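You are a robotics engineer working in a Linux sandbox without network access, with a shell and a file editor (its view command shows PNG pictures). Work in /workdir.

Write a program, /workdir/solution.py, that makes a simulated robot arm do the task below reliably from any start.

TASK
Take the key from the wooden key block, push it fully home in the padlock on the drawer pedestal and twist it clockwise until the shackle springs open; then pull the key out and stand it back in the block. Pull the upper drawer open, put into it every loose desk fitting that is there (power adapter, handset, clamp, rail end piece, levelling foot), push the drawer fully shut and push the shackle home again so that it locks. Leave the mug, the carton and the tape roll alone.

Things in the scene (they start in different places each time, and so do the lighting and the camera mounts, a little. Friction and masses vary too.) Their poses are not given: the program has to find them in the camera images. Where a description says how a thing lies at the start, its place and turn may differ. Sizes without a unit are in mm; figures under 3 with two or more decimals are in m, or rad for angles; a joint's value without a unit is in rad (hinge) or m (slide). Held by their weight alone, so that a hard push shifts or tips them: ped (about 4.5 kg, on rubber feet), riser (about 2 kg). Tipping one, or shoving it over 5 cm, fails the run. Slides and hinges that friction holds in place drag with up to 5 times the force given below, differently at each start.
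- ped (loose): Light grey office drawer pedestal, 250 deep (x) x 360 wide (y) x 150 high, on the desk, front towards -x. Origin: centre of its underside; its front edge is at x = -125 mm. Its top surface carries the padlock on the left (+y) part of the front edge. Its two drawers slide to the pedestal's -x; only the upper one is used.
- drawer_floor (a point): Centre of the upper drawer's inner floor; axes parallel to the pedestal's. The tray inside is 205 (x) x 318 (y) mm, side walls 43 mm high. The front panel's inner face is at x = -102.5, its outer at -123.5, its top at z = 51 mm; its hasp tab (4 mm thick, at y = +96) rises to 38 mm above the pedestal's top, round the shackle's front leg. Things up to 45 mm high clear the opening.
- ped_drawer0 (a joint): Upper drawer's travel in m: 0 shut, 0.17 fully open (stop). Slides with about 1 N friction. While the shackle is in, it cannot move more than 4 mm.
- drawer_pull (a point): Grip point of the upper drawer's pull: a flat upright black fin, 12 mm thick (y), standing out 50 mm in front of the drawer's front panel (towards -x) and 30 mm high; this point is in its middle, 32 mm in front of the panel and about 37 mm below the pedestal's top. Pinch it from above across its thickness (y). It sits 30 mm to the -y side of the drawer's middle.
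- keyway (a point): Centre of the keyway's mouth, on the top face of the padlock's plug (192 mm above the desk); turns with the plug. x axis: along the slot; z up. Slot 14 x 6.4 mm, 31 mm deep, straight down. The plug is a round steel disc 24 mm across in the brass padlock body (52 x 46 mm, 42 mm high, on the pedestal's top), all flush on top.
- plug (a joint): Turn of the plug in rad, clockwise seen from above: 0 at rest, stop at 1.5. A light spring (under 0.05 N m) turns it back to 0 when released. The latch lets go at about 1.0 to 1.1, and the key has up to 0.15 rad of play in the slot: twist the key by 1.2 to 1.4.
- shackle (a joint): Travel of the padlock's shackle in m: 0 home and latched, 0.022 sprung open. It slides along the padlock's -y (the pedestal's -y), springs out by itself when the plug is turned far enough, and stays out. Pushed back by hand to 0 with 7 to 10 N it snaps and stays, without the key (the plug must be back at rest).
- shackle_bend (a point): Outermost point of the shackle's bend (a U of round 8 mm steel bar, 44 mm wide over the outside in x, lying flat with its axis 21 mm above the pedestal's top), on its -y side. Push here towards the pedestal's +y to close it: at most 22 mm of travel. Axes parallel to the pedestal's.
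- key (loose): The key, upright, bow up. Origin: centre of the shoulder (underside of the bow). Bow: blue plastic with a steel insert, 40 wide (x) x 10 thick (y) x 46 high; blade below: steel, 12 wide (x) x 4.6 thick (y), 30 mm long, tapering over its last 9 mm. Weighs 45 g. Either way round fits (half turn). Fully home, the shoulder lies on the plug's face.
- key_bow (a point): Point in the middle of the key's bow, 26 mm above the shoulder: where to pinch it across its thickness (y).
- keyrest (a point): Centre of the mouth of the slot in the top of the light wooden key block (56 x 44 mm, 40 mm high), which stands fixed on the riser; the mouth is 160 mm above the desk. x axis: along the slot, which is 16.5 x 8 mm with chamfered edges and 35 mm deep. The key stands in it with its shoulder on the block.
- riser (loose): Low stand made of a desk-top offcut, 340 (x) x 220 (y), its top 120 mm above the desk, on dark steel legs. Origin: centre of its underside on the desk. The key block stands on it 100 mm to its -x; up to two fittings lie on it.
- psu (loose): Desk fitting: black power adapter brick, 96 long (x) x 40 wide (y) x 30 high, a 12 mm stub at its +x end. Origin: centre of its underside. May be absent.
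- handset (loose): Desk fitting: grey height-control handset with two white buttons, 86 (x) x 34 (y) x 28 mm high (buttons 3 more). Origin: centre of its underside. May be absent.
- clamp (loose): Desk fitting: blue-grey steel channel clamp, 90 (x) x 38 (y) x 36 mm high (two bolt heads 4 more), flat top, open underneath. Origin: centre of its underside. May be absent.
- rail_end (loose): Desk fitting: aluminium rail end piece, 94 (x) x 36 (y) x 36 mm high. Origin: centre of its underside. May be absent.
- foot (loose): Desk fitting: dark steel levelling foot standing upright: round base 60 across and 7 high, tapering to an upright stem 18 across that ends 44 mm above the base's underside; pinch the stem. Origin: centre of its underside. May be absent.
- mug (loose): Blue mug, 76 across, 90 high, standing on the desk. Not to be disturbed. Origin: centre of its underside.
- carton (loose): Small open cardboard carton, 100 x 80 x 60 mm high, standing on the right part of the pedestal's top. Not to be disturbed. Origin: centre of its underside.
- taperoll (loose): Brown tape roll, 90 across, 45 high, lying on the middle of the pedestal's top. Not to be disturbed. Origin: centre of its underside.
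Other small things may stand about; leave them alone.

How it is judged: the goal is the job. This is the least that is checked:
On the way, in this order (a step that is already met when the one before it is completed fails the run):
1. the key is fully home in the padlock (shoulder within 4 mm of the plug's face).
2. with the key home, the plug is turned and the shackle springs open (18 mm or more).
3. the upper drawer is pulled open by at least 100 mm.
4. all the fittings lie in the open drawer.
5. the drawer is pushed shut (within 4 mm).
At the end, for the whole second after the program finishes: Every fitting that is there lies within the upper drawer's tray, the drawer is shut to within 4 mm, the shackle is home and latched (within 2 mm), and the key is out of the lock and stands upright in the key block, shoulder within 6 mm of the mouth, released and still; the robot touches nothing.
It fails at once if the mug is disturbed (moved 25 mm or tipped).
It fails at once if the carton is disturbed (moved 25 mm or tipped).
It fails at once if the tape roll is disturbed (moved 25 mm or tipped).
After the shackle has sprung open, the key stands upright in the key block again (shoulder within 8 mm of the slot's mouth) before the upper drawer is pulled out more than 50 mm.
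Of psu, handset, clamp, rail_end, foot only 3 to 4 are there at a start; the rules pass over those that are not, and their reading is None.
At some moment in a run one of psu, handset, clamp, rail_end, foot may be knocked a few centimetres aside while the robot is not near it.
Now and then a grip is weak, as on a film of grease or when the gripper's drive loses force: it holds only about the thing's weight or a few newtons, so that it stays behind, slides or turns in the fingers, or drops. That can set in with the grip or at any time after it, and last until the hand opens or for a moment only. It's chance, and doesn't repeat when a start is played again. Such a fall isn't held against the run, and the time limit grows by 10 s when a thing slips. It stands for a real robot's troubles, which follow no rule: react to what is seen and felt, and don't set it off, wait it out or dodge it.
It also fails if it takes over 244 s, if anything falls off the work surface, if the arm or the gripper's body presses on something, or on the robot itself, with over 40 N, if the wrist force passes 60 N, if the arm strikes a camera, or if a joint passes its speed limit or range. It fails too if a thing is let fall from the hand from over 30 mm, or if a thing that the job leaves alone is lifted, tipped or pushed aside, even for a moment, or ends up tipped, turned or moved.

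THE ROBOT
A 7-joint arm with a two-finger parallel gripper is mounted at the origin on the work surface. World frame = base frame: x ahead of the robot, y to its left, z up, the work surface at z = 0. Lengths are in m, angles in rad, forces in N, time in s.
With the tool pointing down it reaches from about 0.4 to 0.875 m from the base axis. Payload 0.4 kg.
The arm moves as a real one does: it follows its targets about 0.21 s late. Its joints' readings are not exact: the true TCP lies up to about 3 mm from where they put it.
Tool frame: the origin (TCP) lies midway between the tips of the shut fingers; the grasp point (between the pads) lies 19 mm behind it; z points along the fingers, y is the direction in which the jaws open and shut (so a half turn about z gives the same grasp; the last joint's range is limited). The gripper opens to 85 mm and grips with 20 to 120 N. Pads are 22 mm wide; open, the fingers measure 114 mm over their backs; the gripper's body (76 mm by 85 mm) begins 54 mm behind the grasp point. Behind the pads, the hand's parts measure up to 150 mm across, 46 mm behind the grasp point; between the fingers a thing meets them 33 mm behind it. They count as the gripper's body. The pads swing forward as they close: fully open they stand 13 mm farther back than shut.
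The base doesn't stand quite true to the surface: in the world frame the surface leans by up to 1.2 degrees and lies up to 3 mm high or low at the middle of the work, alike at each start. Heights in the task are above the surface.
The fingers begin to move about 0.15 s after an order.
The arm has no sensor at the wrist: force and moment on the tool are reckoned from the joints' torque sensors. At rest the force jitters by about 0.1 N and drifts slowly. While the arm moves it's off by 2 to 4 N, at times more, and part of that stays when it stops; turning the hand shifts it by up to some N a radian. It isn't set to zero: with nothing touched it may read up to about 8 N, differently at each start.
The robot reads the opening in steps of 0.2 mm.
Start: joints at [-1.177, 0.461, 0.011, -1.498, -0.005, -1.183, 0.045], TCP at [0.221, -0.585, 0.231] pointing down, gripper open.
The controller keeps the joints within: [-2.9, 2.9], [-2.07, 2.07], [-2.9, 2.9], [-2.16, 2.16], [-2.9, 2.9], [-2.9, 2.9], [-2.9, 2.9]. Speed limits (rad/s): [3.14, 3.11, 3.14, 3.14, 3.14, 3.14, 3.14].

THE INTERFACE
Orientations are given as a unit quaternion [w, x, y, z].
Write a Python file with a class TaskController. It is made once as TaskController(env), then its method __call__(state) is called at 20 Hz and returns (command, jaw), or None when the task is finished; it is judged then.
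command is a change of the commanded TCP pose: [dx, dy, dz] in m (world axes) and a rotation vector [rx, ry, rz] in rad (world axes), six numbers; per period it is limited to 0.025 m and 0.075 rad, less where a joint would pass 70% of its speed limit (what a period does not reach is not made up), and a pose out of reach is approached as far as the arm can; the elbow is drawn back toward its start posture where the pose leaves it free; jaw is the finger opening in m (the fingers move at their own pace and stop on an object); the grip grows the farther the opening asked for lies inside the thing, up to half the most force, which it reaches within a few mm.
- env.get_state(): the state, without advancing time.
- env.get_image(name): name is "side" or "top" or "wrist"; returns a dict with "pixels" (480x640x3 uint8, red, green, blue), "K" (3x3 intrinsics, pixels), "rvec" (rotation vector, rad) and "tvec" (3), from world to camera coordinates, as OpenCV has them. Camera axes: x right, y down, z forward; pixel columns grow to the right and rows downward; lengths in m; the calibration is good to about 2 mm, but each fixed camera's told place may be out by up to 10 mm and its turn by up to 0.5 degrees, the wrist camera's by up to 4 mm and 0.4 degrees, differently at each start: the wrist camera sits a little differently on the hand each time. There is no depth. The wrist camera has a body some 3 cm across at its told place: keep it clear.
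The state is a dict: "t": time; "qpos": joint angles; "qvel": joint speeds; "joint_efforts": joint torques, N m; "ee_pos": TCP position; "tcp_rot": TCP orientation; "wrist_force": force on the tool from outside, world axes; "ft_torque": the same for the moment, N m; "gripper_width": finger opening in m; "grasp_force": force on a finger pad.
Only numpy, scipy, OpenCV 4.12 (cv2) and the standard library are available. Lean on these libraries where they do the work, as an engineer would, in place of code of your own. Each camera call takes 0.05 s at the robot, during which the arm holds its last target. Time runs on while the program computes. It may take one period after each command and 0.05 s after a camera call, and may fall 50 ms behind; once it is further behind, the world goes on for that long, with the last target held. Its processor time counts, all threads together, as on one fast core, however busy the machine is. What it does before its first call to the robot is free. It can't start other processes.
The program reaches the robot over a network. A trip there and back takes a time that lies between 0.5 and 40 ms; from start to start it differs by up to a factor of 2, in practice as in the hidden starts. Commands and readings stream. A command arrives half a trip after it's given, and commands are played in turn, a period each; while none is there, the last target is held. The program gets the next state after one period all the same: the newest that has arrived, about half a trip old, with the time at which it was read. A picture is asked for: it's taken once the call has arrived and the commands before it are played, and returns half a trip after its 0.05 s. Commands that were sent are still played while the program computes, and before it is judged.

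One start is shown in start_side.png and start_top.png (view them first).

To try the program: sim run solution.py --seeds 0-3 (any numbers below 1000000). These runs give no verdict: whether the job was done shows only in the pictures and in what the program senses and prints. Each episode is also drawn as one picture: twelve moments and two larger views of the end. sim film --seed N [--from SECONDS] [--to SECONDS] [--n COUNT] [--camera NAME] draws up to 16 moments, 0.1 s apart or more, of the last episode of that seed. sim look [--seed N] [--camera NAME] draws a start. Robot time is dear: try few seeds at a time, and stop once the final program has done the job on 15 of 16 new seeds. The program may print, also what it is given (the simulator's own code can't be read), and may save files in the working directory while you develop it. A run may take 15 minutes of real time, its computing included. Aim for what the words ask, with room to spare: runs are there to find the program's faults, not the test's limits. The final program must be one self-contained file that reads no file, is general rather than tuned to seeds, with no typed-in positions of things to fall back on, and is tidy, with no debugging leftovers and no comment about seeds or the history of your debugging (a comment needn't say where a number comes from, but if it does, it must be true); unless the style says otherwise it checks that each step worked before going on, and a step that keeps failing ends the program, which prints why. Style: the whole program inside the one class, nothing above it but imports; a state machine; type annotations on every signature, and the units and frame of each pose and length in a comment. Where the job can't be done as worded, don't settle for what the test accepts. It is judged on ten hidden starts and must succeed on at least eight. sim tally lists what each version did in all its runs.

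View /workdir/start_side.png

View /workdir/start_top.png

```bash
cd /workdir; ls -la; sim --help; sim run --help; sim look --help; sim film --help; nproc; python3 -c "import cv2,scipy,sys;print(cv2.__version__,scipy.__version__,sys.version)"; pip list 2>/dev/null
```

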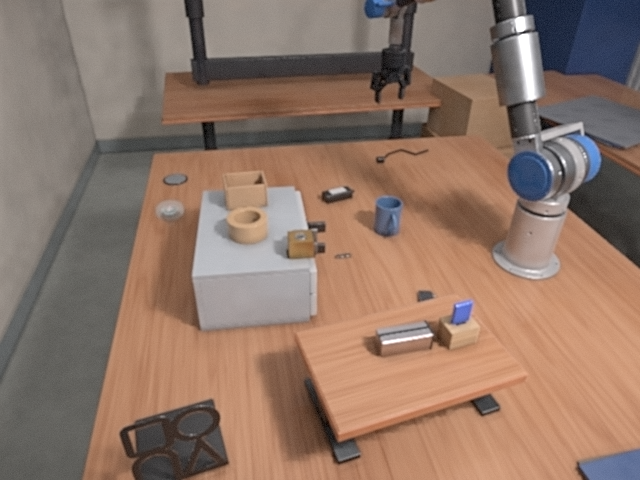

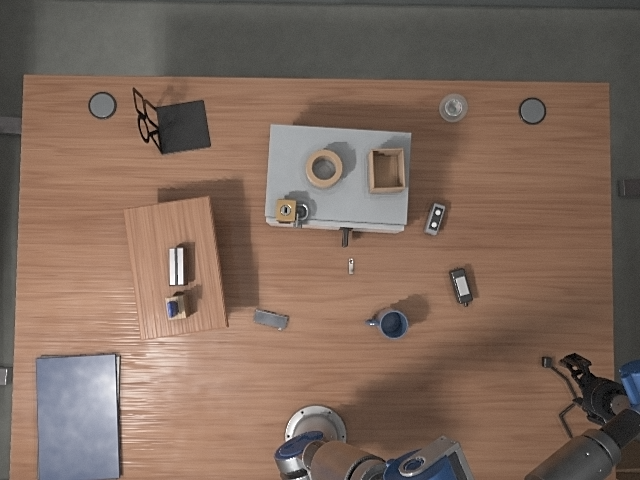

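```text
total 816
drwxr-xr-x  3 agent agent   4096 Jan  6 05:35 .
drwxr-xr-x 23 root  root    4096 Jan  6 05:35 ..
drwxr-xr-x  2 agent agent   4096 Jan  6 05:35 pics
-rw-r--r--  1 agent agent 416277 Jan  1  1970 start_side.png
-rw-r--r--  1 agent agent 404954 Jan  1  1970 start_top.png
usage: sim [-h] {run,look,film,tally} ...

positional arguments:
  {run,look,film,tally}

options:
  -h, --help            show this help message and exit
usage: sim run [-h] [--seeds SEEDS] [--film] program

positional arguments:
  program

options:
  -h, --help     show this help message and exit
  --seeds SEEDS
  --film
usage: sim look [-h] [--seed SEED] [--camera CAMERA]

options:
  -h, --help       show this help message and exit
  --seed SEED
  --camera CAMERA
usage: sim film [-h] [--seed SEED] [--from START] [--to STOP] [--n N]
                [--camera CAMERA]

options:
  -h, --help       show this help message and exit
  --seed SEED
  --from START
  --to STOP
  --n N
  --camera CAMERA
4
4.12.0 1.16.1 3.13.15 (main, Aug  5 2026, 12:25:43) [GCC 15.3.0]
```

```bash
cd /workdir; for s in 0 1 2 3 4 5 6 7; do sim look --seed $s --camera top; done; sim look --seed 0 --camera wrist; sim look --seed 1;  ls pics; sim tally
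```

```text
picture: /workdir/pics/look_1.png
picture: /workdir/pics/look_2.png
picture: /workdir/pics/look_3.png
picture: /workdir/pics/look_4.png
picture: /workdir/pics/look_5.png
picture: /workdir/pics/look_6.png
picture: /workdir/pics/look_7.png
picture: /workdir/pics/look_8.png
picture: /workdir/pics/look_9.png
picture: /workdir/pics/look_10.png
look_1.png
look_10.png
look_2.png
look_3.png
look_4.png
look_5.png
look_6.png
look_7.png
look_8.png
look_9.png
no runs yet
```

```bash
cd /workdir; python3 -c "
import cv2,numpy as np
I=[cv2.imread(f'pics/look_{i}.png') for i in range(1,11)]
print([i.shape for i in I])
cv2.imwrite('m1.png',np.vstack([np.hstack(I[0:2]),np.hstack(I[2:4])]))
cv2.imwrite('m2.png',np.vstack([np.hstack(I[4:6]),np.hstack(I[6:8])]))
"
```

View /workdir/m1.png

View /workdir/m2.png

View /workdir/pics/look_9.png

```text
[(480, 640, 3), (480, 640, 3), (480, 640, 3), (480, 640, 3), (480, 640, 3), (480, 640, 3), (480, 640, 3), (480, 640, 3), (480, 640, 3), (480, 640, 3)]
```

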